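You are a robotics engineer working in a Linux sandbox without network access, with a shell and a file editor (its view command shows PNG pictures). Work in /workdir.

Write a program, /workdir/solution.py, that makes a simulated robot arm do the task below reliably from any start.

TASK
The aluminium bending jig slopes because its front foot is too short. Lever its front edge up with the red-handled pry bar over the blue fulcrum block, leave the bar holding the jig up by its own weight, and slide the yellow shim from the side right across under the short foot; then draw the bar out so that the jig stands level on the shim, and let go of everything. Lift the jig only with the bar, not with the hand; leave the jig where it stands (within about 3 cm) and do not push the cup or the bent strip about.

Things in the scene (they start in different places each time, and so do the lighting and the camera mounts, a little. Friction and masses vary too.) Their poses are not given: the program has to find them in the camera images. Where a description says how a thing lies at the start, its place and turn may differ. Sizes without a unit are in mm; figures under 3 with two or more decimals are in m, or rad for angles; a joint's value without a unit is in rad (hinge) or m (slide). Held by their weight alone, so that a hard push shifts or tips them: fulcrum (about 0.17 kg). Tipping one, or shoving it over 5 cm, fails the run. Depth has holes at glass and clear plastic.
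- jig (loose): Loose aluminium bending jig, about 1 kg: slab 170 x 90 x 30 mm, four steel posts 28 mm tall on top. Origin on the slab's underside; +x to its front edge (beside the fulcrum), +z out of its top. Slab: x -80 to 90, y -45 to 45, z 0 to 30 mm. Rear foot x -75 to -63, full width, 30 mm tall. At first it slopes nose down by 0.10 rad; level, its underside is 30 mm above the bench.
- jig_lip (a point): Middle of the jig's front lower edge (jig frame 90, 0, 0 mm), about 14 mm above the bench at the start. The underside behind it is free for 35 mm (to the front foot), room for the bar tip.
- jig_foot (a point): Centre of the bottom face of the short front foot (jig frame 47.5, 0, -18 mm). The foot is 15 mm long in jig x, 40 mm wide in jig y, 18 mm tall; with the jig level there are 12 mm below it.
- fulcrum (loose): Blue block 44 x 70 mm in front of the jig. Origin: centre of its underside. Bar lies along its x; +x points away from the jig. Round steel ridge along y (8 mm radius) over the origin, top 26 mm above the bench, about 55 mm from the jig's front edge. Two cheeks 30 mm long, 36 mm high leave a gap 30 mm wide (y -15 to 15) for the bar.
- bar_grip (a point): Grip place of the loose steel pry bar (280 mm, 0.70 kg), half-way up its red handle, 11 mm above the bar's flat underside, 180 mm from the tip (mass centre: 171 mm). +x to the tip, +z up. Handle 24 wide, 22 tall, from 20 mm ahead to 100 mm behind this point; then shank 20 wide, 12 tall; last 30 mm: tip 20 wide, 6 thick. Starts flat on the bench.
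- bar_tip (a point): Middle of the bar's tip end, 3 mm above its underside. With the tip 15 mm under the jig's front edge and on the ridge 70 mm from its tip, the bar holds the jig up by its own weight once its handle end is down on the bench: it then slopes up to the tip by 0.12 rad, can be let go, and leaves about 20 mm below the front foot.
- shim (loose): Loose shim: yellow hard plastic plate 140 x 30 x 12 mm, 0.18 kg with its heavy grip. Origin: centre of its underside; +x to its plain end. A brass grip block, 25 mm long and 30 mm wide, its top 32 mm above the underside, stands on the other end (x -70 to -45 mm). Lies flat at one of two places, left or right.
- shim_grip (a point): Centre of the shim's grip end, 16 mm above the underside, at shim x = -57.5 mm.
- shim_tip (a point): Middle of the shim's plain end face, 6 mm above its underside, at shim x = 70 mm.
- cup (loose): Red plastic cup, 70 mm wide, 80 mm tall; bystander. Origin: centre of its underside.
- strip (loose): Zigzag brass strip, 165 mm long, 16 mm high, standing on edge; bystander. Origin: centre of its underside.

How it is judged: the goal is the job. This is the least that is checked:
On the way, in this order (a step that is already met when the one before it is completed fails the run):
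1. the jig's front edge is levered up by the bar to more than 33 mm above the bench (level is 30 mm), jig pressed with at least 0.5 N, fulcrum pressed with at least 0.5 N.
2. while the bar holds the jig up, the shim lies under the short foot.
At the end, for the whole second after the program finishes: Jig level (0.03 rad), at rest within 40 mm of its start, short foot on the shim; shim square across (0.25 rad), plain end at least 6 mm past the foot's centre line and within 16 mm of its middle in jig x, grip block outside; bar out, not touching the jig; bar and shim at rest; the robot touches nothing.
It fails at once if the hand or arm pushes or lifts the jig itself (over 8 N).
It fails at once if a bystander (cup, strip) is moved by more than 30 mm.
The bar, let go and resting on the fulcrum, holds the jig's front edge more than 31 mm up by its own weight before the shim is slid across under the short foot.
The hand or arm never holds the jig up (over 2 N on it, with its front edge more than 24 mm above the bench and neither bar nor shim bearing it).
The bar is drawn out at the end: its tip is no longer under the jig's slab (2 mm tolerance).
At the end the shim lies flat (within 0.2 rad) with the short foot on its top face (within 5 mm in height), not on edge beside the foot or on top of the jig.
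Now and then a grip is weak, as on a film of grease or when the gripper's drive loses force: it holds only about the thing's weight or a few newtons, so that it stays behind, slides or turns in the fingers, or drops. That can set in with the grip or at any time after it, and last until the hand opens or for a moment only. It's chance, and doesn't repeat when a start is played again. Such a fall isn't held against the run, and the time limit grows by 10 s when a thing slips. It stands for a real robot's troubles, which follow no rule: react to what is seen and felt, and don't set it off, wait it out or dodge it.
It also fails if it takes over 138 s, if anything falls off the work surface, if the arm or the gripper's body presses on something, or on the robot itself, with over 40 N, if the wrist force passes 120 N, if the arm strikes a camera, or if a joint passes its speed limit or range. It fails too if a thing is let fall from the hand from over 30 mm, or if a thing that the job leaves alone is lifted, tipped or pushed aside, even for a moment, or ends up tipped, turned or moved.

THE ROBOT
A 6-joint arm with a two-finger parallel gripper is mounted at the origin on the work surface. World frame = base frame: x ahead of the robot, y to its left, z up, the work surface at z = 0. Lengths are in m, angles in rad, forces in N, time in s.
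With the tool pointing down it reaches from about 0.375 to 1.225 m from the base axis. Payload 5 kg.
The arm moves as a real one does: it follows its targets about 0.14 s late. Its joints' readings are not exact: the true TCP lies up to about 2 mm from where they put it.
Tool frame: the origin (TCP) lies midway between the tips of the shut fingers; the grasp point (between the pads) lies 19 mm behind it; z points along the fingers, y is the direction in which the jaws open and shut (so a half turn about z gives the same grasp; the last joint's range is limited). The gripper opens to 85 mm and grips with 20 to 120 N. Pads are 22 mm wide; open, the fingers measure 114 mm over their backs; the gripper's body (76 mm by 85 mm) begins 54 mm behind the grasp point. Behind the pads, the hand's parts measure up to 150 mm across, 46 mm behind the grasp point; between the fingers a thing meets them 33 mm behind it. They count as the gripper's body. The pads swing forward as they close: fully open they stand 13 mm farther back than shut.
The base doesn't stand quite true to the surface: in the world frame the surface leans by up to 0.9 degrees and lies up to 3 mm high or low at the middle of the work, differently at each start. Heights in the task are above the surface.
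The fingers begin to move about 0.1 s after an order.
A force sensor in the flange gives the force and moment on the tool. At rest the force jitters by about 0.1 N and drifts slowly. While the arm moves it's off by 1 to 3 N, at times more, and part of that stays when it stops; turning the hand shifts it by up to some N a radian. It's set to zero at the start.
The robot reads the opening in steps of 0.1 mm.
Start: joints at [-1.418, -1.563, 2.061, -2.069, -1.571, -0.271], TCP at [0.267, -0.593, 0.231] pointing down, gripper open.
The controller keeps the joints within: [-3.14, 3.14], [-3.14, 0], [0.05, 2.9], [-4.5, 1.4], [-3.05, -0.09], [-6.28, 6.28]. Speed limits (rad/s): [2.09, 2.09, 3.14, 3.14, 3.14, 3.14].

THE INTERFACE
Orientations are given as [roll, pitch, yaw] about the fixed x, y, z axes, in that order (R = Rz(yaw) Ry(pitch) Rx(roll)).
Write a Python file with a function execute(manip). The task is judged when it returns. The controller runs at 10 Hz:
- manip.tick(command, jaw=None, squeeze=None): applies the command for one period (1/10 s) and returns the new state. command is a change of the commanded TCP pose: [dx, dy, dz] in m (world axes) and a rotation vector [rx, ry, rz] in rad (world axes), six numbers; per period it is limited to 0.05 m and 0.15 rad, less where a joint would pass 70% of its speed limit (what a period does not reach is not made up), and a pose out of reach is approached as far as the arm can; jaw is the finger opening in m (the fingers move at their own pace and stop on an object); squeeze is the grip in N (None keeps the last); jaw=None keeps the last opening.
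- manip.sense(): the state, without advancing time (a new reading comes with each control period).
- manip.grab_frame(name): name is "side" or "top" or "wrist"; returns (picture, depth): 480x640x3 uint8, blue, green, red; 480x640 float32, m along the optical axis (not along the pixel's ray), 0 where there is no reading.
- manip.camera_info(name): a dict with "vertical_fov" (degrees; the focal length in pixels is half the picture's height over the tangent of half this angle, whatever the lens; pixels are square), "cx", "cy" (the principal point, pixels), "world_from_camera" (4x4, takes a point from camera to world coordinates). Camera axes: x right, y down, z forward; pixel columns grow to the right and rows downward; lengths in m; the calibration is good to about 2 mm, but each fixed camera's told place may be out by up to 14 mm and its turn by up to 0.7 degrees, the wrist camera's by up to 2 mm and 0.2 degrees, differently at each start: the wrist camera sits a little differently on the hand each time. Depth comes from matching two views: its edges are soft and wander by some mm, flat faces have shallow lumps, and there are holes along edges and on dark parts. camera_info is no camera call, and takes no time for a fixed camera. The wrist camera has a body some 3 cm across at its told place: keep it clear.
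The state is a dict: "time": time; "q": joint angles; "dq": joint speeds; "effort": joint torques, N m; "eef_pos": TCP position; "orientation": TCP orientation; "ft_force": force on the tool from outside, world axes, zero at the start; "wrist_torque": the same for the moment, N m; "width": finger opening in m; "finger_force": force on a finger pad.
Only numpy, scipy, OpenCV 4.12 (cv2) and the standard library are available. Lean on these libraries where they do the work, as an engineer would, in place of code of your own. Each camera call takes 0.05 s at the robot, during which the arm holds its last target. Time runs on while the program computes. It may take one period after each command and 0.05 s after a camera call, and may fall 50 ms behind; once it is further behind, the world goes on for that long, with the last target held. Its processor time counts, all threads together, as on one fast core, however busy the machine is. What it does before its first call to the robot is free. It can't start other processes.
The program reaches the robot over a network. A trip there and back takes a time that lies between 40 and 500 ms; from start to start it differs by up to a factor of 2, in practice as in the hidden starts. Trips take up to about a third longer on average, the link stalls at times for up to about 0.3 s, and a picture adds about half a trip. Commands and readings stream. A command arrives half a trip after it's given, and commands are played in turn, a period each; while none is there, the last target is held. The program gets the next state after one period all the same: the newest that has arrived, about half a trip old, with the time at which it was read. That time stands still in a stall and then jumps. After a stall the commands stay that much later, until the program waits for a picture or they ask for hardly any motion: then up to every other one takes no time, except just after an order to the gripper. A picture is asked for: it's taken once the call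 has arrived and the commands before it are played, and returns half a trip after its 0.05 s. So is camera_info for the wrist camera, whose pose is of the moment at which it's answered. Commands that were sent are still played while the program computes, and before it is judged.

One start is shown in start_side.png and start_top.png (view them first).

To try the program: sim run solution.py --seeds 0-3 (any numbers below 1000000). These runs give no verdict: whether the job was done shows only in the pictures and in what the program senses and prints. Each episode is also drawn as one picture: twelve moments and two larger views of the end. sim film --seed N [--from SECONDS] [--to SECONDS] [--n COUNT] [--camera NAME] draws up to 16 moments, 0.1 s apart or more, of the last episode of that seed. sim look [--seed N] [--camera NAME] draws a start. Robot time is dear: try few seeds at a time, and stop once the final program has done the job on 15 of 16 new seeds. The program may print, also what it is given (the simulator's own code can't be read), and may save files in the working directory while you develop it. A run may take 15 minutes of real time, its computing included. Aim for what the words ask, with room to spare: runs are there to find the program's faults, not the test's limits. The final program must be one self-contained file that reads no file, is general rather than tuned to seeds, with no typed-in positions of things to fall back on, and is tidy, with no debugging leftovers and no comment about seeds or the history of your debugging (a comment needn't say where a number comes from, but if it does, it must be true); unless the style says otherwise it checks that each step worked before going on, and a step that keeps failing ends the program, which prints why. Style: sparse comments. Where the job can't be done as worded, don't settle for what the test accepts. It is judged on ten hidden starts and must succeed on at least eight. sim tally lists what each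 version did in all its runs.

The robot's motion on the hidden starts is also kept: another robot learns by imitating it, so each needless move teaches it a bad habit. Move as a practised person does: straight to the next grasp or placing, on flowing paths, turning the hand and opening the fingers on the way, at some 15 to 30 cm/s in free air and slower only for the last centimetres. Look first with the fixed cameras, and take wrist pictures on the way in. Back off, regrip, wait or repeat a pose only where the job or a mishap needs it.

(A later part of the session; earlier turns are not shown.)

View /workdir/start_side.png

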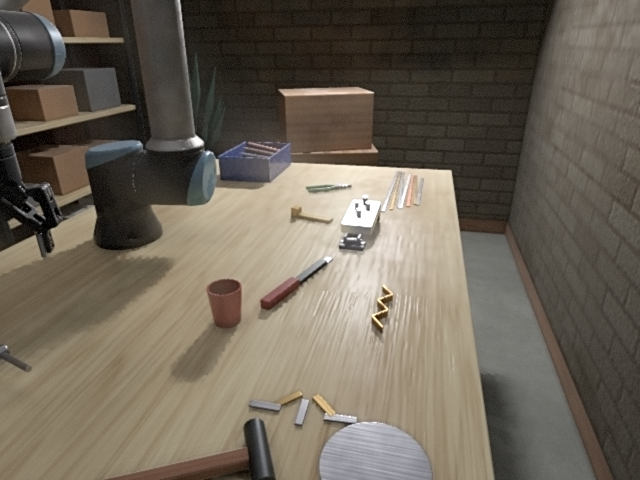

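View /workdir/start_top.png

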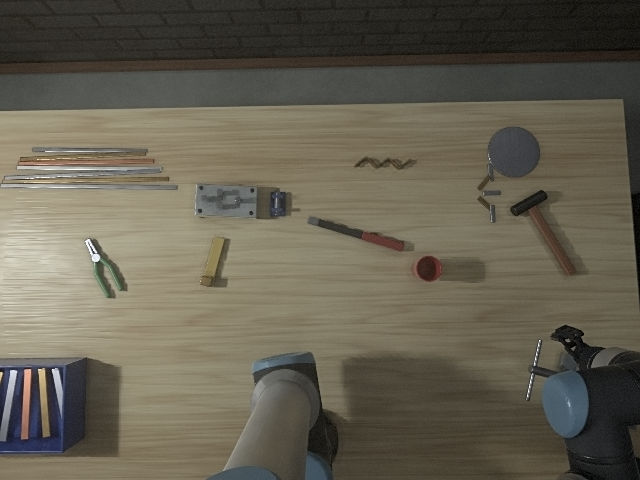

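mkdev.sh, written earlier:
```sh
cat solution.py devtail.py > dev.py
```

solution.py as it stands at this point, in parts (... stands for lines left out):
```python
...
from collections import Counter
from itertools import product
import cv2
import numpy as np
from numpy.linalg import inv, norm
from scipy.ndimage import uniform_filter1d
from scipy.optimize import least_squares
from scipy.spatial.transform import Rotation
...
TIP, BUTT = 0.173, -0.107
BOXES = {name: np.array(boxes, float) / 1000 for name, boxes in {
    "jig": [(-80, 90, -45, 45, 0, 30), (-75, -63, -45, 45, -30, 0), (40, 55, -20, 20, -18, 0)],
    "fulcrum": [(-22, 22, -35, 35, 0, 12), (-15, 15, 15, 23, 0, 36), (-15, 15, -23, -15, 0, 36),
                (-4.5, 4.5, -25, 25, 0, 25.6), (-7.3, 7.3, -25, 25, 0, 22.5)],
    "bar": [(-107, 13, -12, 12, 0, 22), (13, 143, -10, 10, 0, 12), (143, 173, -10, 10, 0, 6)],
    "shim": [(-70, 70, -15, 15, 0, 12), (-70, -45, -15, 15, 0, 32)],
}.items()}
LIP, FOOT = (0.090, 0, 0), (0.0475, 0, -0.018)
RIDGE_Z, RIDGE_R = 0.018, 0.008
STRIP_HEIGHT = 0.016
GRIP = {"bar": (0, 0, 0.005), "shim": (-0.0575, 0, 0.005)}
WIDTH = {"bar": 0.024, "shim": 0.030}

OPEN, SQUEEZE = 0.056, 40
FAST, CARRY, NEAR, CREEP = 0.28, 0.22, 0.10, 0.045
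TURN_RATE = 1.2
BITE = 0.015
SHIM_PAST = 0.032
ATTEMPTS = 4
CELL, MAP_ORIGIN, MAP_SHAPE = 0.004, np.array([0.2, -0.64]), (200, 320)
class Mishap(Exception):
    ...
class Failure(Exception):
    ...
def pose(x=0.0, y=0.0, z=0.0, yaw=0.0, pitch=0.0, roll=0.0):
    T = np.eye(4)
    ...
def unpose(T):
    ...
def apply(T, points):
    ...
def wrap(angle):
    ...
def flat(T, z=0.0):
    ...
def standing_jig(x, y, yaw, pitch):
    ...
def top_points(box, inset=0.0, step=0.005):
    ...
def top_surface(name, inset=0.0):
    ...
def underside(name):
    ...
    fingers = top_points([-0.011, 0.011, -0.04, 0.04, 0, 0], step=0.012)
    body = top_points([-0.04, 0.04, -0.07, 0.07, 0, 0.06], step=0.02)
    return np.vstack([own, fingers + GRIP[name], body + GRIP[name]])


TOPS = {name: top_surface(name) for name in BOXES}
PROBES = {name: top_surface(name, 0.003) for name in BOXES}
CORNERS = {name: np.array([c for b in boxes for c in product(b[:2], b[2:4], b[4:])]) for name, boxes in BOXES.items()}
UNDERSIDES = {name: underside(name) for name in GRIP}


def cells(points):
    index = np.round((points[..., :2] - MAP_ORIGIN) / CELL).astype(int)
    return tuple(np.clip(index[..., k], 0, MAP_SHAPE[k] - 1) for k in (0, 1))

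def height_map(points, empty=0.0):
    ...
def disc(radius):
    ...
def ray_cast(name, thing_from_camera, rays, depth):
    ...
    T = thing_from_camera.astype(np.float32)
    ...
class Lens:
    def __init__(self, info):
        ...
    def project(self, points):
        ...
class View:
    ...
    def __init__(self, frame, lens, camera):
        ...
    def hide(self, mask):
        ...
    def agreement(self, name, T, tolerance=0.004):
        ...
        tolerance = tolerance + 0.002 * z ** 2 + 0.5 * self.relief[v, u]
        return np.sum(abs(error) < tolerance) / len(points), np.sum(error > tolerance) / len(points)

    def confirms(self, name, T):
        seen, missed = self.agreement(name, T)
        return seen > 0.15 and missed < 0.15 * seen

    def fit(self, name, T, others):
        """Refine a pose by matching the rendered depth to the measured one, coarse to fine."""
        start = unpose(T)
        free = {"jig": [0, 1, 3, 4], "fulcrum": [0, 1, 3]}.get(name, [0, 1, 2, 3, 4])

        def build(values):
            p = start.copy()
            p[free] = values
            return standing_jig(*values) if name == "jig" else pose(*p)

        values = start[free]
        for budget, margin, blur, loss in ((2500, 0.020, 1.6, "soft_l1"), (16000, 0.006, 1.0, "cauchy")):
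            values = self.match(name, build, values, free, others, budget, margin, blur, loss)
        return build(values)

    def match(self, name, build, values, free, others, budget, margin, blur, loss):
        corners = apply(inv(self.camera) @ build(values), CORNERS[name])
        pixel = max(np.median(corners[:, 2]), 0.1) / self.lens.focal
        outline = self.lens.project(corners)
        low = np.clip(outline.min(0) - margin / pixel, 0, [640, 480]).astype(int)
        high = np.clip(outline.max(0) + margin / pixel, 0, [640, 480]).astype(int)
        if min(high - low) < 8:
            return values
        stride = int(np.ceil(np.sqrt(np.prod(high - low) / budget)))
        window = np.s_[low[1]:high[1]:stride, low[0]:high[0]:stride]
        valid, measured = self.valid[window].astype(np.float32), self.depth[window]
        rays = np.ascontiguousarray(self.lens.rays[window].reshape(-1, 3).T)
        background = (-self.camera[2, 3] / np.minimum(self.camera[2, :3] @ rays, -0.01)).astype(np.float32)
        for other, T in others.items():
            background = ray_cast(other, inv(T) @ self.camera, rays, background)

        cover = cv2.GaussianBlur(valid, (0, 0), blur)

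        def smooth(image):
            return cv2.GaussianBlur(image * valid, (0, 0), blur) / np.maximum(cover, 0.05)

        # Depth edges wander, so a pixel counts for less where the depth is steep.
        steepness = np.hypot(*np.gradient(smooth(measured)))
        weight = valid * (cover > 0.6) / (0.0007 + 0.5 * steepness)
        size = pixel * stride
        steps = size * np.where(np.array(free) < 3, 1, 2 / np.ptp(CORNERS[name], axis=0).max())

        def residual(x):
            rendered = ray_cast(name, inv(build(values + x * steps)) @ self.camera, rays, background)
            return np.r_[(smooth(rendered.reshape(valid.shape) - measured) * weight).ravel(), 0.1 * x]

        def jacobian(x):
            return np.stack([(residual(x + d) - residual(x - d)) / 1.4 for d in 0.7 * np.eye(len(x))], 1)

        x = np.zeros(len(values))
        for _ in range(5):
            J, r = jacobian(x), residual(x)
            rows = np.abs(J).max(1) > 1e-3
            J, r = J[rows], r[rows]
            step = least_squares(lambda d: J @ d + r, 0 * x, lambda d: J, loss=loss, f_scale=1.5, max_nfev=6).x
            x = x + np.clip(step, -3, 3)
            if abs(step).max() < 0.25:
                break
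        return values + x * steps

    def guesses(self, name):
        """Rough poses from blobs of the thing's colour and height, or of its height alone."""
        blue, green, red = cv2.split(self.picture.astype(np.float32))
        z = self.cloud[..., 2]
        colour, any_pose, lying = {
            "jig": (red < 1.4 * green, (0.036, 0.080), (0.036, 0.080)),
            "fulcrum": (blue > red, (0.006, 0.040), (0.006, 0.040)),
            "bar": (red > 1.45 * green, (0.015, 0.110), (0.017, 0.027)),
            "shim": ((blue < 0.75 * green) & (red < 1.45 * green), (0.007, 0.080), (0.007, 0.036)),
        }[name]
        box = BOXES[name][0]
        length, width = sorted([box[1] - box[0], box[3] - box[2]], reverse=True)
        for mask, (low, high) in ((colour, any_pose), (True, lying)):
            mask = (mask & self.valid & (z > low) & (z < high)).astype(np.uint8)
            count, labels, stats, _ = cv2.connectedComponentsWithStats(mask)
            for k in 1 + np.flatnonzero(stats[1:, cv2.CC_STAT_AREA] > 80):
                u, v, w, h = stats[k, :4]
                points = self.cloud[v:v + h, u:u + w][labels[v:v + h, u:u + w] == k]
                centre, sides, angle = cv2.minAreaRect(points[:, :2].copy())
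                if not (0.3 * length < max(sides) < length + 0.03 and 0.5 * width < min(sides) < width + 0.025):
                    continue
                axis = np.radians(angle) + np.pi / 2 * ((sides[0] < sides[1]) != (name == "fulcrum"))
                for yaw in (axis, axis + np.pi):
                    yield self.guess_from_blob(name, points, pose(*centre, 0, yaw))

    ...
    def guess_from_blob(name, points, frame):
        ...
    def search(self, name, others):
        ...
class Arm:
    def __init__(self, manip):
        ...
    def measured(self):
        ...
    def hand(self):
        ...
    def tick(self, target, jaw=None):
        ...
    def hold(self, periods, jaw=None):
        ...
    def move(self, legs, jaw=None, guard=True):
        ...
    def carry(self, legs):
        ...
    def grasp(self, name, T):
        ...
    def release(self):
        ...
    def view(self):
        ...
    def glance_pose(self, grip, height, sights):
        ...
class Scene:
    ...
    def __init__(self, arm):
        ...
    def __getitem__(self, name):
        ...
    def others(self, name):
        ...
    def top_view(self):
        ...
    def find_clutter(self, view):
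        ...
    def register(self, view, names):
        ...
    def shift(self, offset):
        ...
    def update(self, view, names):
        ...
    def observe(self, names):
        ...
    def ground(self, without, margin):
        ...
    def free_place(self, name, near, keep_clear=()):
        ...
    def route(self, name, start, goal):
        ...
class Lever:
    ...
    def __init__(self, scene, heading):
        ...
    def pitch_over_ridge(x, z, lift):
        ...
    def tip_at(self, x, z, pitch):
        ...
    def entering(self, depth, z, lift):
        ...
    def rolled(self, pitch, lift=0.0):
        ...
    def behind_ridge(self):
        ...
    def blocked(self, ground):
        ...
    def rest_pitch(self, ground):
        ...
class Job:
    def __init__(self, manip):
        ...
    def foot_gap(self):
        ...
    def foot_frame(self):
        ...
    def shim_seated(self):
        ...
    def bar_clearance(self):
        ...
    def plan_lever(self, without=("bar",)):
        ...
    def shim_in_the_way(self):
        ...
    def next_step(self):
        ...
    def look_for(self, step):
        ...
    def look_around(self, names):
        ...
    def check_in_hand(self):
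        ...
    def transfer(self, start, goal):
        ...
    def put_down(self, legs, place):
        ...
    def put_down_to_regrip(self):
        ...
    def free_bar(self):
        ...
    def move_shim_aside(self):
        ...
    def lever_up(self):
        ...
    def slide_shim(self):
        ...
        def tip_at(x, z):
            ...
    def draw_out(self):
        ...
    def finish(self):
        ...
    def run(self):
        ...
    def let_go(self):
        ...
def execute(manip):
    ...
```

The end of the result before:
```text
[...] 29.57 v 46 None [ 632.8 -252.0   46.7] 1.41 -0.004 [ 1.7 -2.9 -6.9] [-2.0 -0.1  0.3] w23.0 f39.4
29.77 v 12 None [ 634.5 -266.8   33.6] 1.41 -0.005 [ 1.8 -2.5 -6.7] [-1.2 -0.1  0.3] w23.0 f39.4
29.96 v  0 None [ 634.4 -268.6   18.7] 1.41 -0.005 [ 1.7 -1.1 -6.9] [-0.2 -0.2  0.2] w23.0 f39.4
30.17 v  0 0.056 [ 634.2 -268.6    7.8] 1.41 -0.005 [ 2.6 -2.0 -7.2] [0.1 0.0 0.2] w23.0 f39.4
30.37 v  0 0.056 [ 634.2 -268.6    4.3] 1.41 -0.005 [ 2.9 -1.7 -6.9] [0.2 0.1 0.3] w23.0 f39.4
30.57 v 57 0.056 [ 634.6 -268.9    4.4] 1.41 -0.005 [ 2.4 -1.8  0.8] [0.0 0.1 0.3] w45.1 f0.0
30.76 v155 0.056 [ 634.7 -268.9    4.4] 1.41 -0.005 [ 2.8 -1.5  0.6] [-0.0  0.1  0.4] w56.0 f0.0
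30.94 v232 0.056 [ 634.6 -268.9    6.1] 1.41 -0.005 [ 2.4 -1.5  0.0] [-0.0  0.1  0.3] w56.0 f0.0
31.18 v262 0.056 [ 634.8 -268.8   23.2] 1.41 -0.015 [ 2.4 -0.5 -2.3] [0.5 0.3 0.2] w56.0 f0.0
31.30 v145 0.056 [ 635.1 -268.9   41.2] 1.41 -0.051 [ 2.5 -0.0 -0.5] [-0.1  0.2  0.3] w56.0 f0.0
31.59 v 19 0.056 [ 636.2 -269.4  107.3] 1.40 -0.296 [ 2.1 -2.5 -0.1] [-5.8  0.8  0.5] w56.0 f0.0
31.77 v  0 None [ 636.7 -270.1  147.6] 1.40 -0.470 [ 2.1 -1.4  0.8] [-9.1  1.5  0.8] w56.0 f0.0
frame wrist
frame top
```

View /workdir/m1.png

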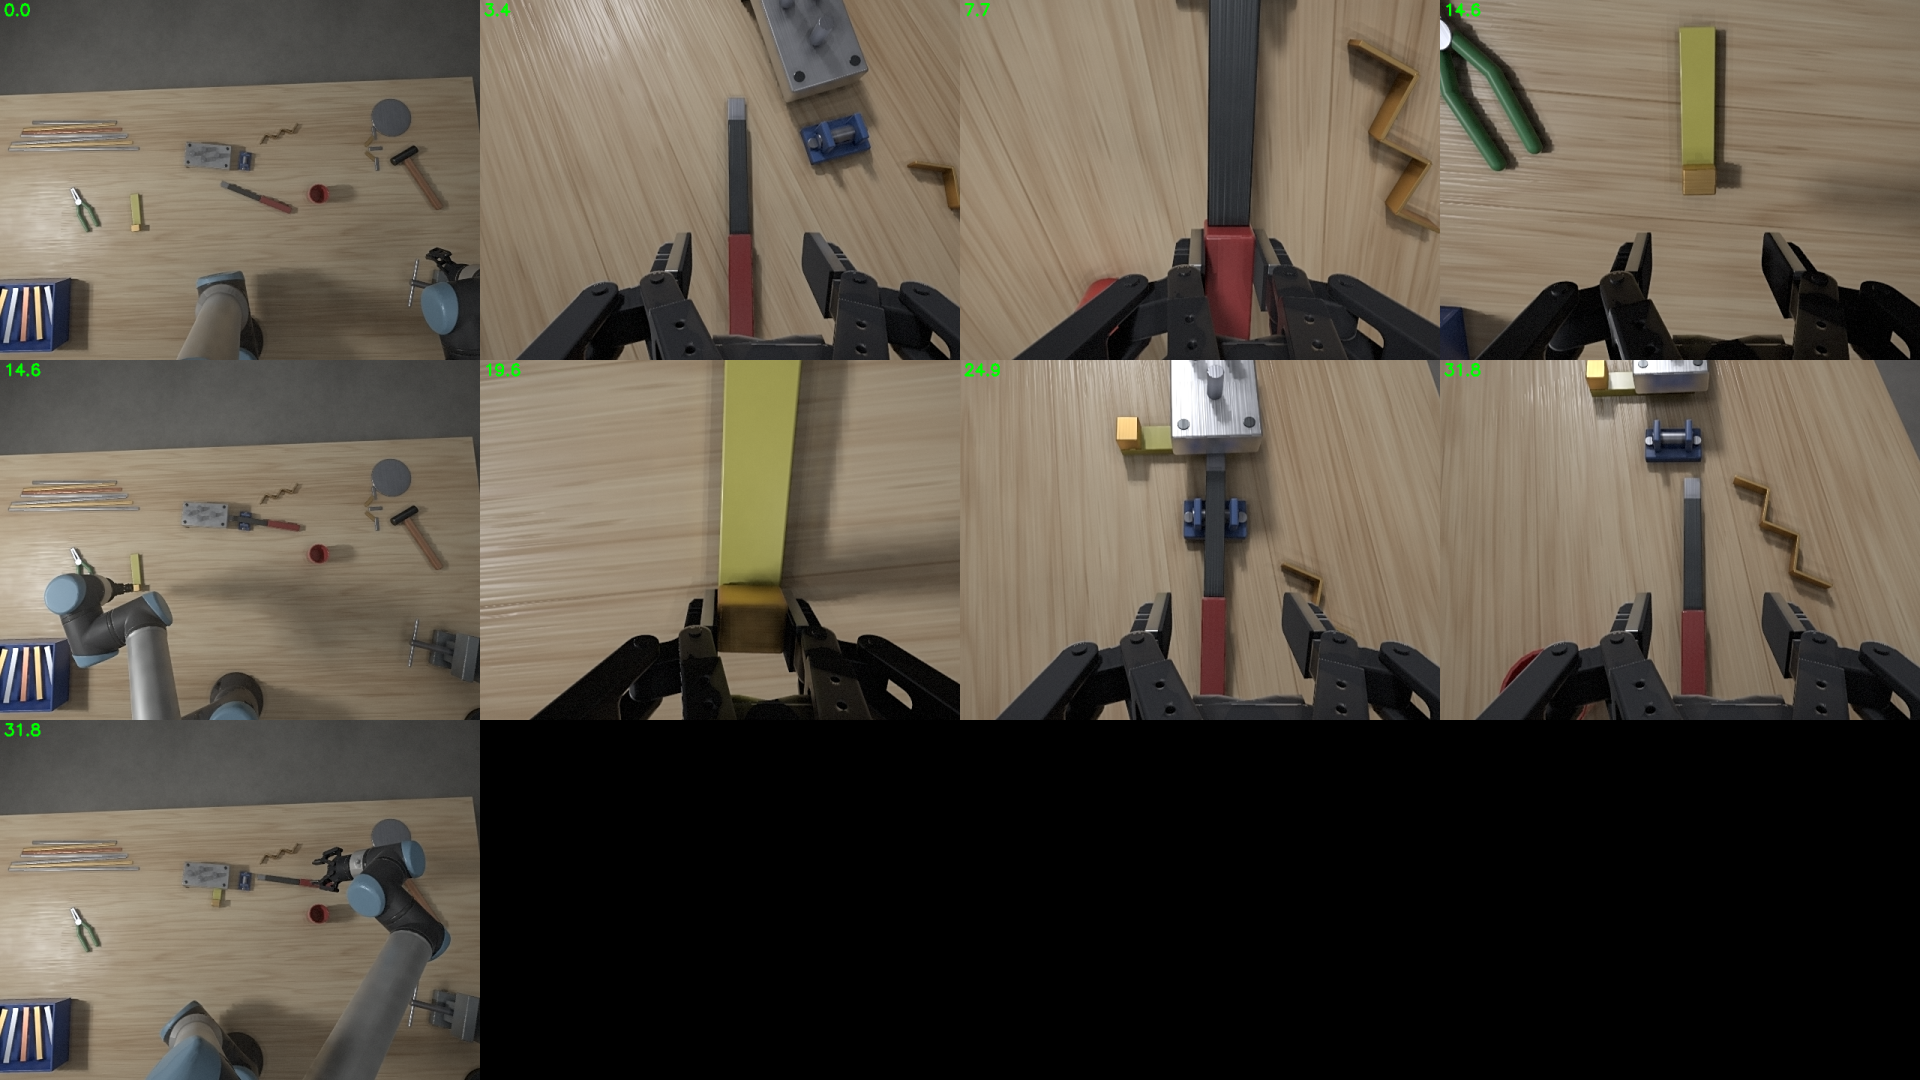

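```bash
cd /workdir; cat > ih.py <<'E'
import pickle,sys,numpy as np,cv2
ev=pickle.load(open(sys.argv[1],'rb'))
fr=[e[2] for e in ev if e[0]=='frame' and e[1]=='wrist']
o=[]
for i in map(int,sys.argv[2:]):
    im,d=fr[i]; 
    a=cv2.resize(im[:,240:480],None,fx=2.5,fy=2.5); dd=cv2.resize(d[:,240:480],None,fx=2.5,fy=2.5,interpolation=0)
    m=cv2.medianBlur(dd,5); g=cv2.Canny((m*1500).clip(0,400).astype(np.float32).__mul__(.6).astype(np.uint8),8,16); a[g>0]=(0,255,0)
    c=cv2.applyColorMap(((dd-.08)*1500).clip(0,255).astype(np.uint8),cv2.COLORMAP_TURBO); c[dd==0]=0
    o+=[a,c]
cv2.imwrite('m2.png',cv2.resize(np.hstack(o),None,fx=.8,fy=.8))
E
python3 ih.py data/r_5365.pkl 1 3
```

View /workdir/m2.png

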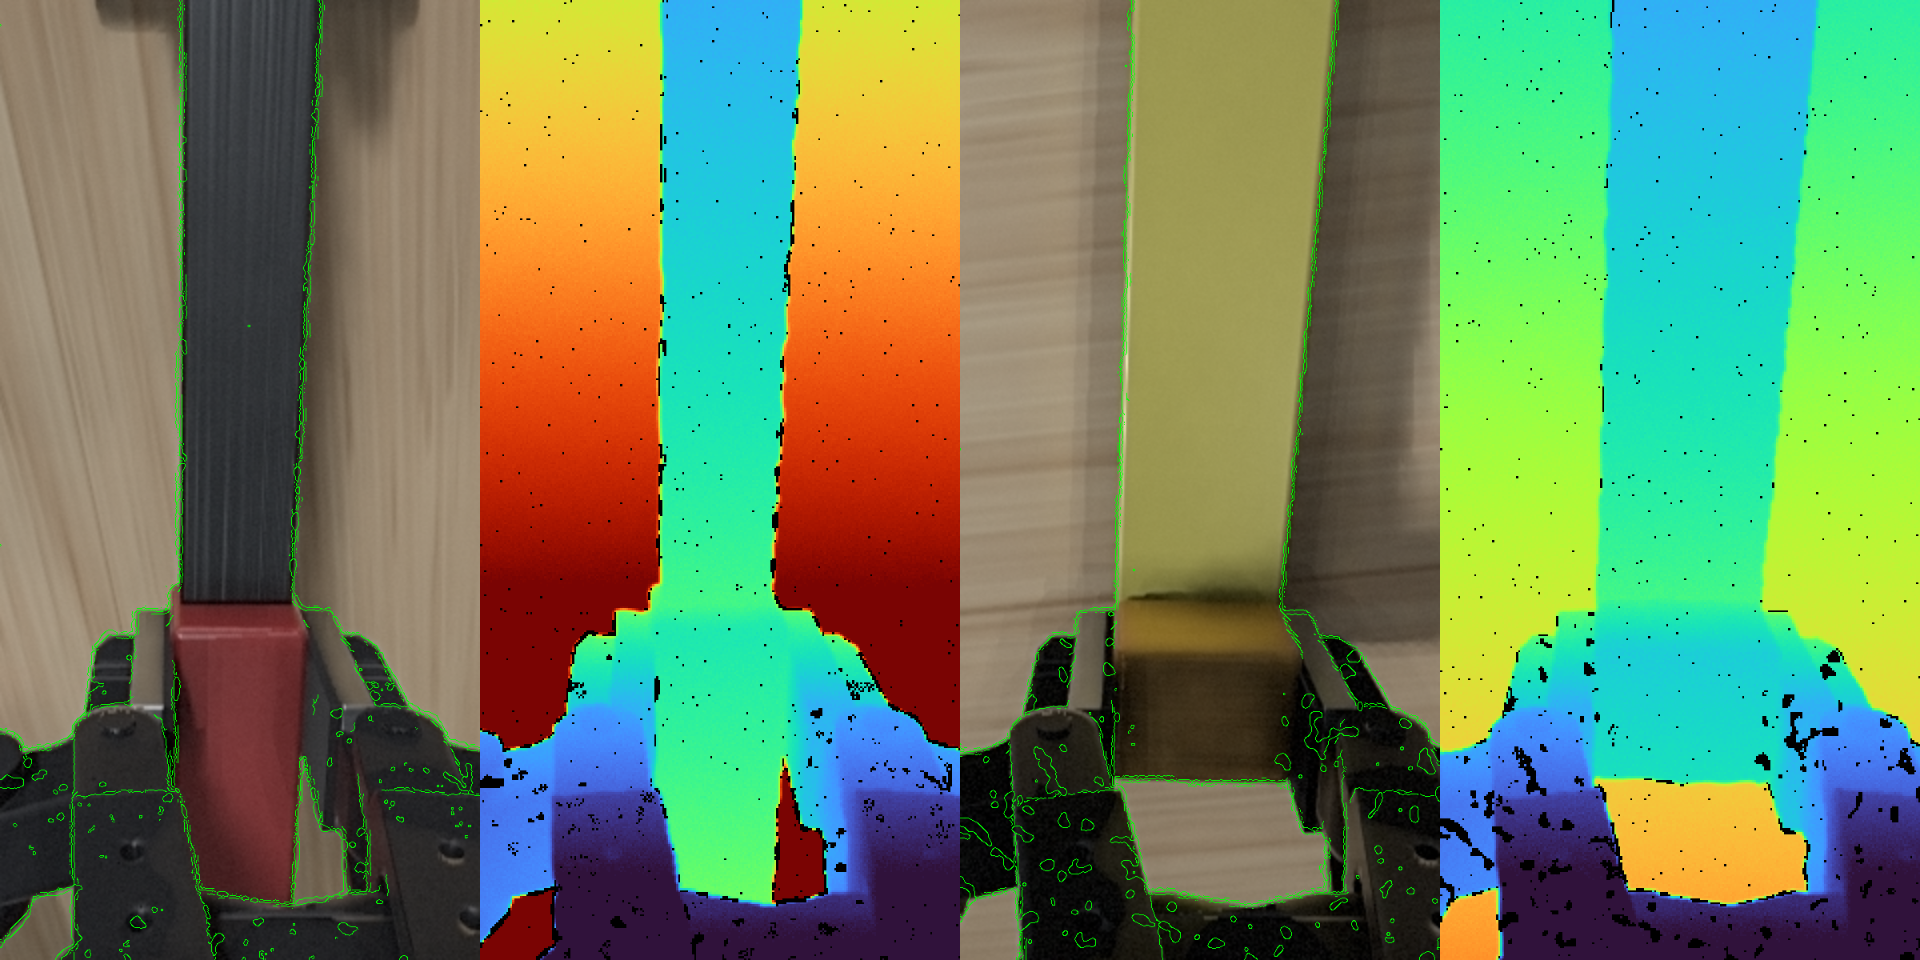

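```bash
cd /workdir; cat > rp.py <<'E'
import pickle,sys,numpy as np,cv2,time
import dev as S
ev=pickle.load(open(sys.argv[1],'rb'))
class M:
    def __init__(s): s.i=0; s.st=[e for e in ev if e[0]=='sense'][0][1]
    def camera_info(s,n): return [e for e in ev if e[0]=='info' and e[1]==n][0][2]
    def sense(s): return s.st
    def grab_frame(s,n):
        for k in range(s.i,len(ev)):
            if ev[k][0]=='frame' and ev[k][1]==n:
                s.i=k+1
                if k+1<len(ev) and ev[k+1][0]=='sense': s.st=ev[k+1][1]
                return ev[k][2]
        raise S.Failure('end of recording')
    def tick(s,*a,**k):
        while s.i<len(ev) and ev[s.i][0] in('sense','info'): s.i+=1
        if s.i<len(ev) and ev[s.i][0]=='tick': s.st=ev[s.i][3]; s.i+=1
        return s.st
ims=[]; _f=S.View.fit
def fit(v,n,T,o):
    t=time.process_time(); R=_f(v,n,T,o); t=time.process_time()-t
    if not hasattr(v,'im'): v.im=cv2.resize(v.picture,None,fx=2,fy=2); ims.append(v.im)
    ok=v.confirms(n,R)
    if '-v' in sys.argv: print('   fit',len(ims)-1,n,S.unpose(R)[:5],np.round(v.agreement(n,R),2),'%.3f'%t)
    for b in S.BOXES[n][:1 if n=='jig' else 3]:
        c=np.array([(b[0],b[2],b[5]),(b[1],b[2],b[5]),(b[1],b[3],b[5]),(b[0],b[3],b[5])])
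        cv2.polylines(v.im,[((v.lens.project(S.apply(np.linalg.inv(v.camera)@R,c))*2+.5)*16).astype(np.int32)],True,(0,255,0) if ok else (0,0,255),1,cv2.LINE_AA,4)
    return R
S.View.fit=fit
S._ex(M())
for i,m in enumerate(ims): cv2.imwrite('/tmp/v%d.png'%i,m)
E
export OMP_NUM_THREADS=1 OPENBLAS_NUM_THREADS=1; python3 rp.py data/r_5365.pkl -v; python3 -c "
import cv2,numpy as np
cv2.imwrite('m2.png',np.hstack([cv2.imread('/tmp/v%d.png'%i)[:,400:1000] for i in (2,5,6)]))"
```

View /workdir/m2.png

```text
   fit 0 jig [ 0.6622  0.0981  0.0234 -1.6811  0.103 ] [0.91 0.02] 0.015
   fit 0 fulcrum [ 0.6447 -0.0457  0.      1.3718  0.    ] [0.92 0.  ] 0.008
   fit 0 bar [ 0.4905 -0.1123 -0.0008  1.1527 -0.0006] [1. 0.] 0.010
   fit 0 shim [ 0.4608  0.3716 -0.0004  0.0754  0.0057] [1. 0.] 0.006
   fit 1 bar [ 0.4932 -0.1152 -0.      1.1606 -0.0012] [0.89 0.  ] 0.018
   fit 1 fulcrum [ 0.6451 -0.0479  0.      1.4254  0.    ] [0.8 0. ] 0.015
   fit 1 jig [ 0.6632  0.0965  0.0235 -1.6792  0.1012] [0.52 0.  ] 0.010
t4.0 jigpitch 0.101 {'jig': [0.663, 0.097, -1.679], 'fulcrum': [0.645, -0.048, 1.425], 'bar': [0.493, -0.115, 1.161], 'shim': [0.462, 0.369, 0.075]} 
   fit 2 bar [ 0.6241 -0.1888  0.0773  1.448   0.1946] [0.49 0.01] 0.043
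t8.3 inhand bar [ 3.3 -0.1 -0.6 21.8 -0.1] True
   fit 3 shim [0.461  0.3697 0.0001 0.0973 0.0011] [1. 0.] 0.011
   fit 3 jig [ 0.6632  0.0965  0.0354 -1.6792 -0.0733] [0. 0.] 0.000
   fit 4 jig [ 0.6643  0.1015  0.0356 -1.6748 -0.0761] [0.9  0.02] 0.009
t15.2 jigpitch -0.076 jigmoved [-5.1  0.5  4.4] shimtip [-259.6 -161.4   -0.  1772.1    1.1] 
   fit 5 shim [ 0.5256  0.0669  0.0134 -0.1269  0.0018] [0.87 0.  ] 0.032
t20.2 inhand shim [  1.8   1.1  -0.5 -22.9   1. ] True
   fit 6 bar [ 0.6281 -0.1445  0.0136  1.4071 -0.127 ] [0.86 0.  ] 0.017
   fit 6 jig [ 0.6635  0.1011  0.0353 -1.6744 -0.0722] [0.5 0. ] 0.010
   fit 6 shim [ 0.6193  0.0551 -0.0003 -0.1155  0.0083] [0.45 0.  ] 0.014
   fit 6 fulcrum [ 0.6451 -0.0492  0.      1.4159  0.    ] [0.65 0.  ] 0.021
t25.6 jigpitch -0.072 jigmoved [-4.6 -0.3  4.7] fulmoved [-1.3 -0.2 -9.5] tip [77.7  0.5  0.5] shimtip [  51.2   30.8   -0.9 1558.9    8.3] 
   fit 7 bar [ 0.6316 -0.2685 -0.      1.4017 -0.0013] [0.83 0.  ] 0.025
   fit 7 jig [ 0.664   0.0994  0.0301 -1.6892 -0.0016] [0.11 0.  ] 0.013
   fit 7 shim [ 0.6196  0.0556 -0.0002 -0.1261  0.0091] [0.44 0.  ] 0.023
   fit 7 fulcrum [ 0.6452 -0.0484  0.      1.4281  0.    ] [0.88 0.  ] 0.007
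   fit 8 jig [ 0.6639  0.0992  0.0299 -1.6837  0.0018] [0.9  0.02] 0.012
t32.4 jigpitch 0.002 jigmoved [-2.7  0.4 -4.6] fulmoved [-0.6 -0.2  2.7] tip [196.3  19.1 -23.4] shimtip [  49.2   30.9   -0.9 1557.6    9.1] 
done: the jig stands level on the shim
```

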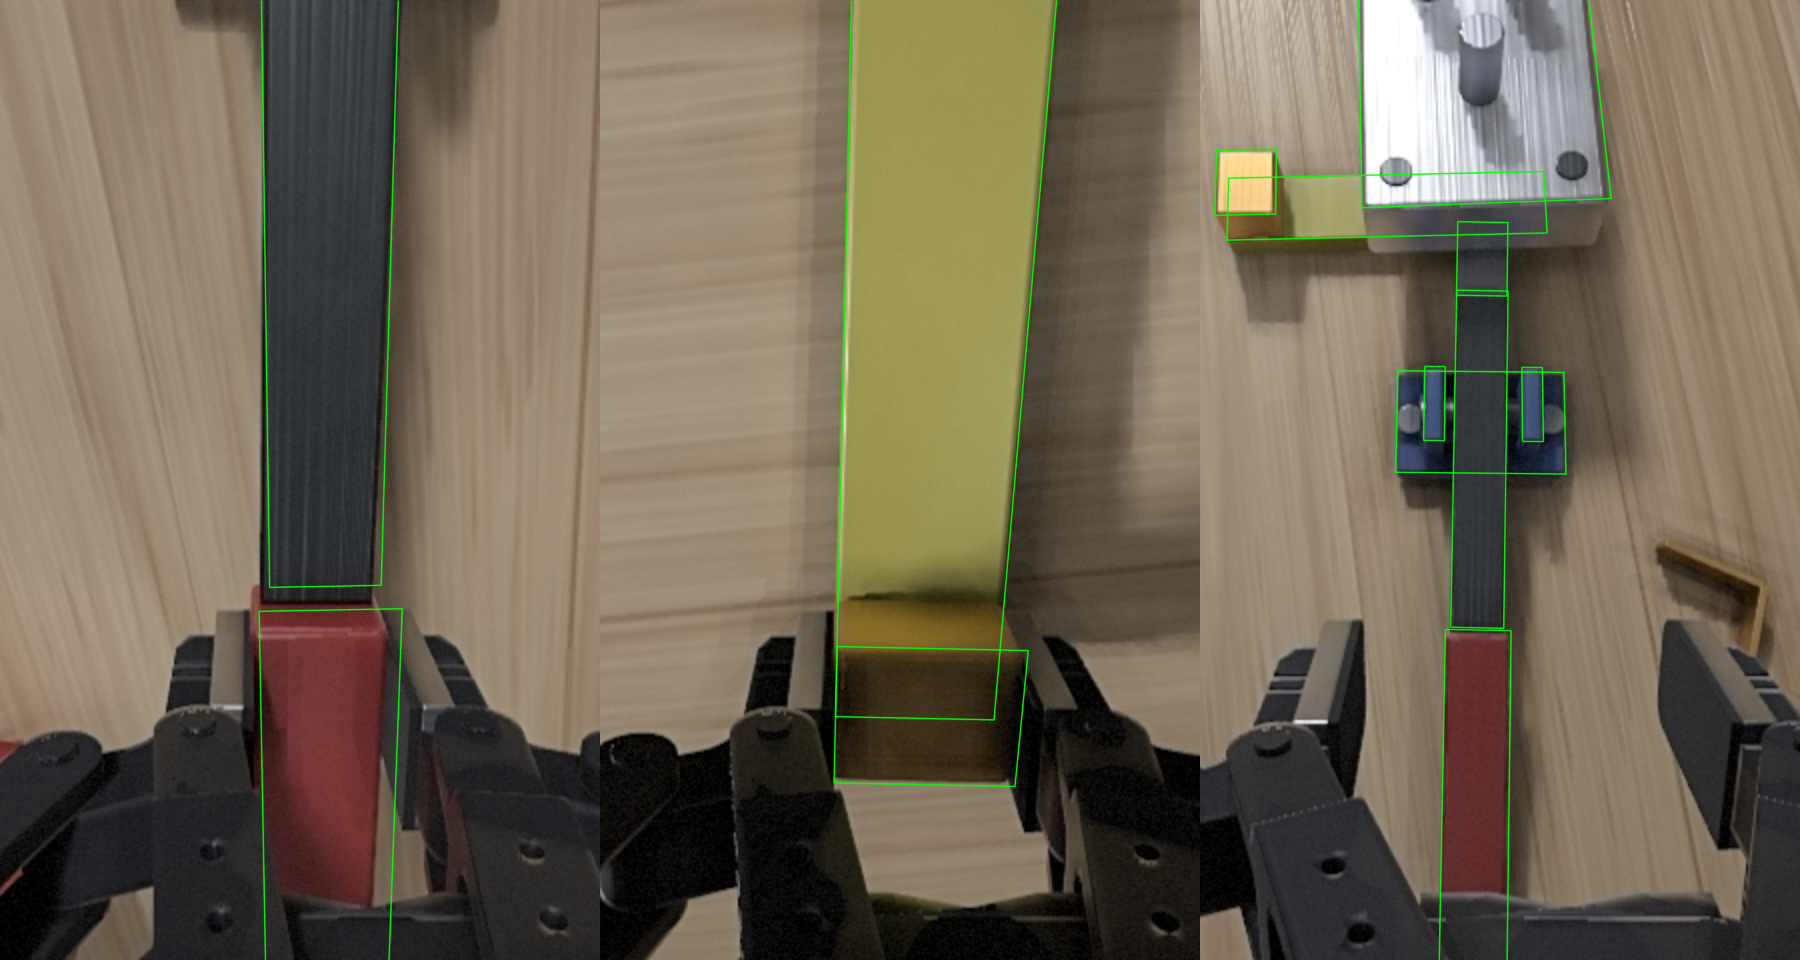

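```bash
cd /workdir; cat > rep.py <<'E'
import sys; exec(open('rp.py').read().split("ims=[]; _f")[0])
_f=S.View.fit; rng=np.random.default_rng(0)
def fit(v,n,T,o):
    t=time.process_time(); R=_f(v,n,T,o); t=time.process_time()-t
    if v.confirms(n,R):
        E=[]
        for k in range(8):
            P=R@S.pose(*rng.normal(0,[.004,.003,.002*(n in('bar','shim')),.03,.03*(n!='fulcrum')]))
            E.append(S.unpose(np.linalg.inv(R)@_f(v,n,P,o))[:5]*1000)
        print('   %-8s'%n,'mean',np.round(np.mean(E,0),1),'sd',np.round(np.std(E,0),1),'%.3f'%t)
    return R
S.View.fit=fit
S._ex(M())
E
export OMP_NUM_THREADS=1 OPENBLAS_NUM_THREADS=1; python3 rep.py data/r_5365.pkl | cut -c1-150
python3 - <<'E'
s=open('solution.py').read()
a=s.index("        # Depth edges wander, so"); b=s.index("    def guesses(self")
s=s[:a]+'''        size = pixel * stride
        steps = size * np.where(np.array(free) < 3, 1, 2 / np.ptp(CORNERS[name], axis=0).max())
        target = smooth(measured)

        def render(x):
            depth = ray_cast(name, inv(build(values + x * steps)) @ self.camera, rays, background)
            return smooth(depth.reshape(valid.shape))

        x = np.zeros(len(values))
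        nudges = 0.7 * np.eye(len(x))
        for _ in range(7):
            rendered = render(x)
            # Depth edges wander, so a pixel counts for less where the depth is steep.
            steepness = np.maximum(*(np.hypot(*np.gradient(image)) for image in (target, rendered)))
            weight = valid * (cover > 0.6) / (0.0007 + 0.5 * cv2.dilate(steepness, disc(1)))
            J = np.stack([((render(x + d) - render(x - d)) * weight).ravel() / 1.4 for d in nudges], 1)
            rows = abs(J).max(1) > 1e-3
            J, r = np.vstack([J[rows], 0.3 * nudges]), np.r_[((rendered - target) * weight).ravel()[rows], 0 * x]
            step = least_squares(lambda d: J @ d + r, 0 * x, lambda d: J, loss=loss, f_scale=1.5, max_nfev=6).x
            x = x + np.clip(step, -3, 3)
            if abs(step).max() < 0.15:
                break
        return values + x * steps

'''+s[b:]
s=s.replace('''        corners = apply(inv(self.camera) @ build(values), CORNERS[name])
        pixel = max(np.median(corners[:, 2]), 0.1) / self.lens.focal
        outline = self.lens.project(corners)
''','''        points = apply(inv(self.camera) @ build(values), np.vstack([TOPS[name], CORNERS[name]]))
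        outline = self.lens.project(points)
        inside = ((outline > 0) & (outline < [640, 480])).all(1)
        if inside.sum() < 10:
            return values
        outline, pixel = outline[inside], np.median(points[inside, 2]) / self.lens.focal
''')
open('solution.py','w').write(s)
E
sh mkdev.sh; echo; python3 rep.py data/r_5365.pkl | cut -c1-150
```

```text
   jig      mean [0.2 0.  0.  2.7 0.1] sd [0.2 0.  0.  2.7 0.1] 0.013
   fulcrum  mean [ 0.  0.  0. -1.  0.] sd [0.  0.  0.  1.6 0. ] 0.008
   bar      mean [-0.  -0.   0.  -0.2  0. ] sd [0.1 0.  0.  0.2 0.1] 0.011
   shim     mean [-0.   0.   0.  -2.7  1.1] sd [0.1 0.  0.  0.7 0.6] 0.006
   bar      mean [ 1.4 -0.1 -0.  -1.  -0. ] sd [1.5 0.1 0.  0.6 0.4] 0.019
   fulcrum  mean [-0.  -0.   0.  -0.4  0. ] sd [0.  0.  0.  0.7 0. ] 0.016
   jig      mean [-0.   0.   0.  -0.1 -0. ] sd [0.  0.  0.  0.9 0. ] 0.011
t4.0 jigpitch 0.101 {'jig': [0.663, 0.097, -1.679], 'fulcrum': [0.645, -0.048, 1.425], 'bar': [0.493, -0.115, 1.161], 'shim': [0.462, 0.369, 0.075]} 
   bar      mean [-1.5  0.1  0.  -0.1  0.1] sd [1.7 0.3 0.  4.1 0.2] 0.040
t8.3 inhand bar [ 3.3 -0.1 -0.6 21.8 -0.1] True
   shim     mean [ 0.2 -0.  -0.  -0.3 -0.7] sd [0.1 0.  0.  0.8 0.3] 0.011
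   jig      mean [ 0.3  0.1 -0.   2.3 -0.2] sd [0.1 0.1 0.  2.7 0.1] 0.009
t15.2 jigpitch -0.076 jigmoved [-5.1  0.5  4.4] shimtip [-259.6 -161.4   -0.  1772.1    1.1] 
   shim     mean [ 0.1 -0.1 -0.   5.5 -1.2] sd [0.1 0.1 0.  3.3 0.1] 0.031
t20.2 inhand shim [  1.8   1.1  -0.5 -22.9   1. ] True
   bar      mean [ 0.1  0.1 -0.  -0.8  0.1] sd [3.5 0.1 0.  0.9 0.3] 0.015
   jig      mean [ 0.  -0.   0.  -2.7 -0.1] sd [0.  0.2 0.  2.7 0. ] 0.008
   shim     mean [-0.   0.1  0.   2.6 -0.1] sd [0.1 0.2 0.1 3.5 3.3] 0.012
   fulcrum  mean [ 0.  -0.   0.   2.6  0. ] sd [0.  0.  0.  5.1 0. ] 0.021
t25.6 jigpitch -0.072 jigmoved [-4.6 -0.3  4.7] fulmoved [-1.3 -0.2 -9.5] tip [77.7  0.5  0.5] shimtip [  51.2   30.8   -0.9 1558.9    8.3] 
   bar      mean [-0.9  0.1 -0.  -0.9  0. ] sd [0.4 0.1 0.  2.2 0.3] 0.023
   shim     mean [ 0.  -0.   0.  -0.2 -0.7] sd [0.  0.  0.  0.9 0.8] 0.022
   fulcrum  mean [ 0.  -0.   0.  -7.4  0. ] sd [0.1 0.  0.  2.3 0. ] 0.008
   jig      mean [ 0.   0.1 -0.  -3.3  0. ] sd [0.2 0.1 0.  1.8 0.1] 0.012
t32.4 jigpitch 0.002 jigmoved [-2.7  0.4 -4.6] fulmoved [-0.6 -0.2  2.7] tip [196.3  19.1 -23.4] shimtip [  49.2   30.9   -0.9 1557.6    9.1] 
done: the jig stands level on the shim

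   jig      mean [-0.  -0.  -0.  -0.2  0. ] sd [0.  0.  0.  0.4 0. ] 0.013
   fulcrum  mean [ 0.  -0.   0.   1.5  0. ] sd [0.  0.  0.  0.7 0. ] 0.009
   bar      mean [ 0.  -0.  -0.   0.1  0.2] sd [0.2 0.  0.  0.3 0.2] 0.013
   shim     mean [-0.   0.   0.   1.2  0.5] sd [0.  0.  0.  0.9 0.6] 0.008
   bar      mean [ 1.4 -0.   0.   0.5  0.7] sd [1.1 0.  0.  0.4 0.5] 0.025
   fulcrum  mean [-0.  -0.   0.   0.3  0. ] sd [0.  0.  0.  0.5 0. ] 0.015
   jig      mean [-0. -0.  0.  0. -0.] sd [0.  0.  0.  0.3 0. ] 0.013
t4.0 jigpitch 0.101 {'jig': [0.663, 0.096, -1.68], 'fulcrum': [0.645, -0.048, 1.426], 'bar': [0.493, -0.115, 1.159], 'shim': [0.462, 0.369, 0.075]} 
   bar      mean [ 1.2  0.1  0.  -1.2  0.1] sd [2.  0.6 0.  7.7 0.1] 0.041
t8.3 inhand bar [-0.1 -0.  -0.5 20.7  0.3] True
   shim     mean [-0.  -0.   0.   1.2 -0. ] sd [0.1 0.  0.  1.9 0.3] 0.014
   jig      mean [-0.1  0.1  0.   1.   0. ] sd [0.  0.1 0.  2.3 0.1] 0.012
t15.2 jigpitch -0.077 jigmoved [-4.9  0.5  5.6] shimtip [-259.8 -161.4    0.  1771.2    0.5] 
   shim     mean [ 0.   0.1  0.  -5.2 -0. ] sd [0.  0.1 0.  4.5 0.1] 0.030
t20.2 inhand shim [ 1.8  0.1 -0.6 -9.8 -0.1] True
   bar      mean [-0.6  0.  -0.  -0.2 -0.1] sd [3.7 0.1 0.  0.6 0.2] 0.044
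   jig      mean [-0.   0.  -0.   0.7  0.1] sd [0.  0.1 0.  1.2 0. ] 0.013
   shim     mean [-0.1 -0.1 -0.1 -2.4  2.5] sd [0.  0.1 0.1 1.6 1.8] 0.036
   fulcrum  mean [ 0.   0.   0.  -0.7  0. ] sd [0.  0.  0.  1.4 0. ] 0.027
t25.6 jigpitch -0.072 jigmoved [-4.5 -0.3  0.7] fulmoved [-1.2 -0.1  0.2] tip [79.   0.8  0.2] shimtip [  50.6   30.9   -1.  1566.9    9.8] 
   bar      mean [-0.4 -0.  -0.  -1.6  0.2] sd [0.4 0.  0.  1.3 0.3] 0.027
   shim     mean [ 0. -0. -0.  0.  0.] sd [0.  0.  0.  0.4 0.2] 0.027
   fulcrum  mean [0.  0.  0.  1.1 0. ] sd [0.  0.  0.  1.5 0. ] 0.019
   jig      mean [ 0.1  0.1 -0.  -2.2  0.1] sd [0.1 0.1 0.  1.4 0. ] 0.013
t32.4 jigpitch 0.001 jigmoved [-2.9  0.4 -5.1] fulmoved [-0.6 -0.1 -6.6] tip [196.4  19.3 -23.6] shimtip [  48.8   30.8   -1.  1564.    10.1] 
done: the jig stands level on the shim
```

```bash
cd /workdir; export OMP_NUM_THREADS=1 OPENBLAS_NUM_THREADS=1
python3 - <<'E'
s=open('solution.py').read()
a=s.index("    def fit(self, name"); b=s.index("    def guesses(self")
s=s[:a]+'''    def fit(self, name, T, others):
        """Refine a pose by matching the rendered depth to the measured one, coarse to fine."""
        T = self.match(name, T, others, budget=2500, margin=0.020, blur=1.6, loss="soft_l1")
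        return self.match(name, T, others, budget=16000, margin=0.006, blur=1.0, loss="cauchy")

    def match(self, name, T, others, budget, margin, blur, loss):
        points = apply(inv(self.camera) @ T, TOPS[name])
        outline = self.lens.project(points)
        inside = ((outline > 0) & (outline < [640, 480])).all(1)
        if inside.sum() < 10:
            return T
        pixel = np.median(points[inside, 2]) / self.lens.focal
        low = np.clip(outline[inside].min(0) - margin / pixel, 0, [640, 480]).astype(int)
        high = np.clip(outline[inside].max(0) + margin / pixel, 0, [640, 480]).astype(int)
        stride = int(np.ceil(np.sqrt(np.prod(high - low) / budget)))
        window = np.s_[low[1]:high[1]:stride, low[0]:high[0]:stride]
        valid = self.valid[window].astype(np.float32)
        if min(valid.shape) < 3:
            return T
        rays = np.ascontiguousarray(self.lens.rays[window].reshape(-1, 3).T)
        background = (-self.camera[2, 3] / np.minimum(self.camera[2, :3] @ rays, -0.01)).astype(np.float32)
        for other, P in others.items():
            background = ray_cast(other, inv(P) @ self.camera, rays, background)
        cover = cv2.GaussianBlur(valid, (0, 0), blur)
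        pivot = pose(*TOPS[name][inside].mean(0))
        arm = max(np.ptp(TOPS[name][inside], axis=0).max() / 2, 0.02)
        units = (pixel * stride * np.diag([1, 1, 1, 1 / arm, 1 / arm]))[FREEDOMS[name]]

        def moved(x):
            p = unpose(T @ pivot @ pose(*x @ units) @ inv(pivot))
            return standing_jig(*p[FREEDOMS[name]]) if name == "jig" else pose(*p[:5])

        def smooth(image):
            return cv2.GaussianBlur(image * valid, (0, 0), blur) / np.maximum(cover, 0.05)

        def render(x):
            return smooth(ray_cast(name, inv(moved(x)) @ self.camera, rays, background).reshape(valid.shape))

        measured = smooth(self.depth[window])
        x, nudges = np.zeros(len(units)), 0.7 * np.eye(len(units))
        for _ in range(7):
            rendered = render(x)
            # Depth edges wander, so a pixel counts for less where the depth is steep.
            steepness = np.maximum(*(np.hypot(*np.gradient(image)) for image in (measured, rendered)))
            weight = valid * (cover > 0.6) / (0.0007 + 0.5 * cv2.dilate(steepness, disc(1)))
            J = np.stack([((render(x + d) - render(x - d)) * weight).ravel() / 1.4 for d in nudges], 1)
            rows = abs(J).max(1) > 1e-3
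            J, r = np.vstack([J[rows], nudges]), np.r_[((rendered - measured) * weight).ravel()[rows], 0 * x]
            step = least_squares(lambda d: J @ d + r, 0 * x, lambda d: J, loss=loss, f_scale=1.5, max_nfev=6).x
            x = x + np.clip(step, -3, 3)
            if abs(step).max() < 0.15:
                break
        return moved(x)

'''+s[b:]
s=s.replace('''LIP, FOOT =''','''FREEDOMS = {"jig": [0, 1, 3, 4], "fulcrum": [0, 1, 3], "bar": [0, 1, 2, 3, 4], "shim": [0, 1, 2, 3, 4]}
LIP, FOOT =''')
s=s.replace('''CORNERS = {name: np.array([c for b in boxes for c in product(b[:2], b[2:4], b[4:])]) for name, boxes in BOXES.items()}
''','')
open('solution.py','w').write(s)
E
sh mkdev.sh; echo; python3 rep.py data/r_5365.pkl | cut -c1-150
```

```text

   jig      mean [-0.   0.   0.  -0.3 -0.1] sd [0.1 0.  0.  0.2 0.1] 0.018
   fulcrum  mean [0.1 0.  0.  0.3 0. ] sd [0.  0.  0.  0.8 0. ] 0.010
   bar      mean [-0.  -0.   0.   0.1 -0.1] sd [0.1 0.  0.  0.2 0.1] 0.023
   shim     mean [-0.  -0.   0.   2.7  1.1] sd [0.  0.  0.  1.4 0.4] 0.012
   bar      mean [-0.1 -0.  -0.   0.3 -0. ] sd [0.2 0.  0.  0.9 0.4] 0.041
   fulcrum  mean [ 0.  -0.   0.   0.8  0. ] sd [0.  0.  0.  0.5 0. ] 0.017
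   jig      mean [-0.  -0.  -0.   0.1  0. ] sd [0.  0.  0.  0.1 0. ] 0.018
t4.0 jigpitch 0.101 {'jig': [0.663, 0.096, -1.678], 'fulcrum': [0.645, -0.048, 1.426], 'bar': [0.494, -0.114, 1.159], 'shim': [0.462, 0.37, 0.074]} 
   bar      mean [ 0.   0.2 -0.  -1.9 -0.2] sd [0.  0.8 0.  8.8 0.2] 0.038
t8.3 inhand bar [-0.3 -0.  -0.5 20.6  0.7] True
   shim     mean [ 0.1 -0.1 -0.  -1.1  0.2] sd [0.1 0.  0.  1.2 0.4] 0.019
   jig      mean [ 0.   0.1 -0.   0.4 -0. ] sd [0.1 0.3 0.  1.7 0.1] 0.015
t15.2 jigpitch -0.076 jigmoved [-6.2  1.3 15. ] shimtip [-260.7 -159.1    0.  1760.9    0.5] 
   shim     mean [ 0.   0.1  0.  -2.9 -0.1] sd [0.  0.1 0.  4.9 0.1] 0.045
t20.2 inhand shim [  1.7   0.3  -0.6 -12.9  -0.2] True
   bar      mean [-0.   0.  -0.  -0.4  0.1] sd [0.2 0.  0.  0.6 0.1] 0.023
   jig      mean [-0.   0.3  0.  -2.3  0. ] sd [0.  0.2 0.  1.3 0. ] 0.028
   shim     mean [ 0.   0.1  0.   1.5 -0.7] sd [0.  0.1 0.  1.6 0.6] 0.028
   fulcrum  mean [0.  0.  0.  0.2 0. ] sd [0.  0.  0.  5.1 0. ] 0.028
t25.6 jigpitch -0.072 jigmoved [-4.4 -0.2 -2.5] fulmoved [-1.2 -0.1 -3.5] tip [79.2  0.9  0.2] shimtip [  50.5   30.9   -1.3 1566.2   11.9] 
   bar      mean [ 0.1  0.  -0.   1.1 -0.4] sd [0.3 0.  0.  1.3 0.2] 0.040
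   shim     mean [ 0.  -0.  -0.  -0.9  0.3] sd [0.  0.1 0.  2.2 0.8] 0.030
   fulcrum  mean [-0.  -0.   0.   2.1  0. ] sd [0.  0.  0.  1.2 0. ] 0.015
   jig      mean [ 0.   0.  -0.  -1.8  0. ] sd [0.  0.1 0.  1.7 0. ] 0.015
t32.4 jigpitch 0.001 jigmoved [-3.4  0.9 -3. ] fulmoved [-0.5 -0.1 -7.1] tip [197.6  18.5 -23.7] shimtip [  48.1   30.3   -0.7 1569.     7.4] 
done: the jig stands level on the shim
```

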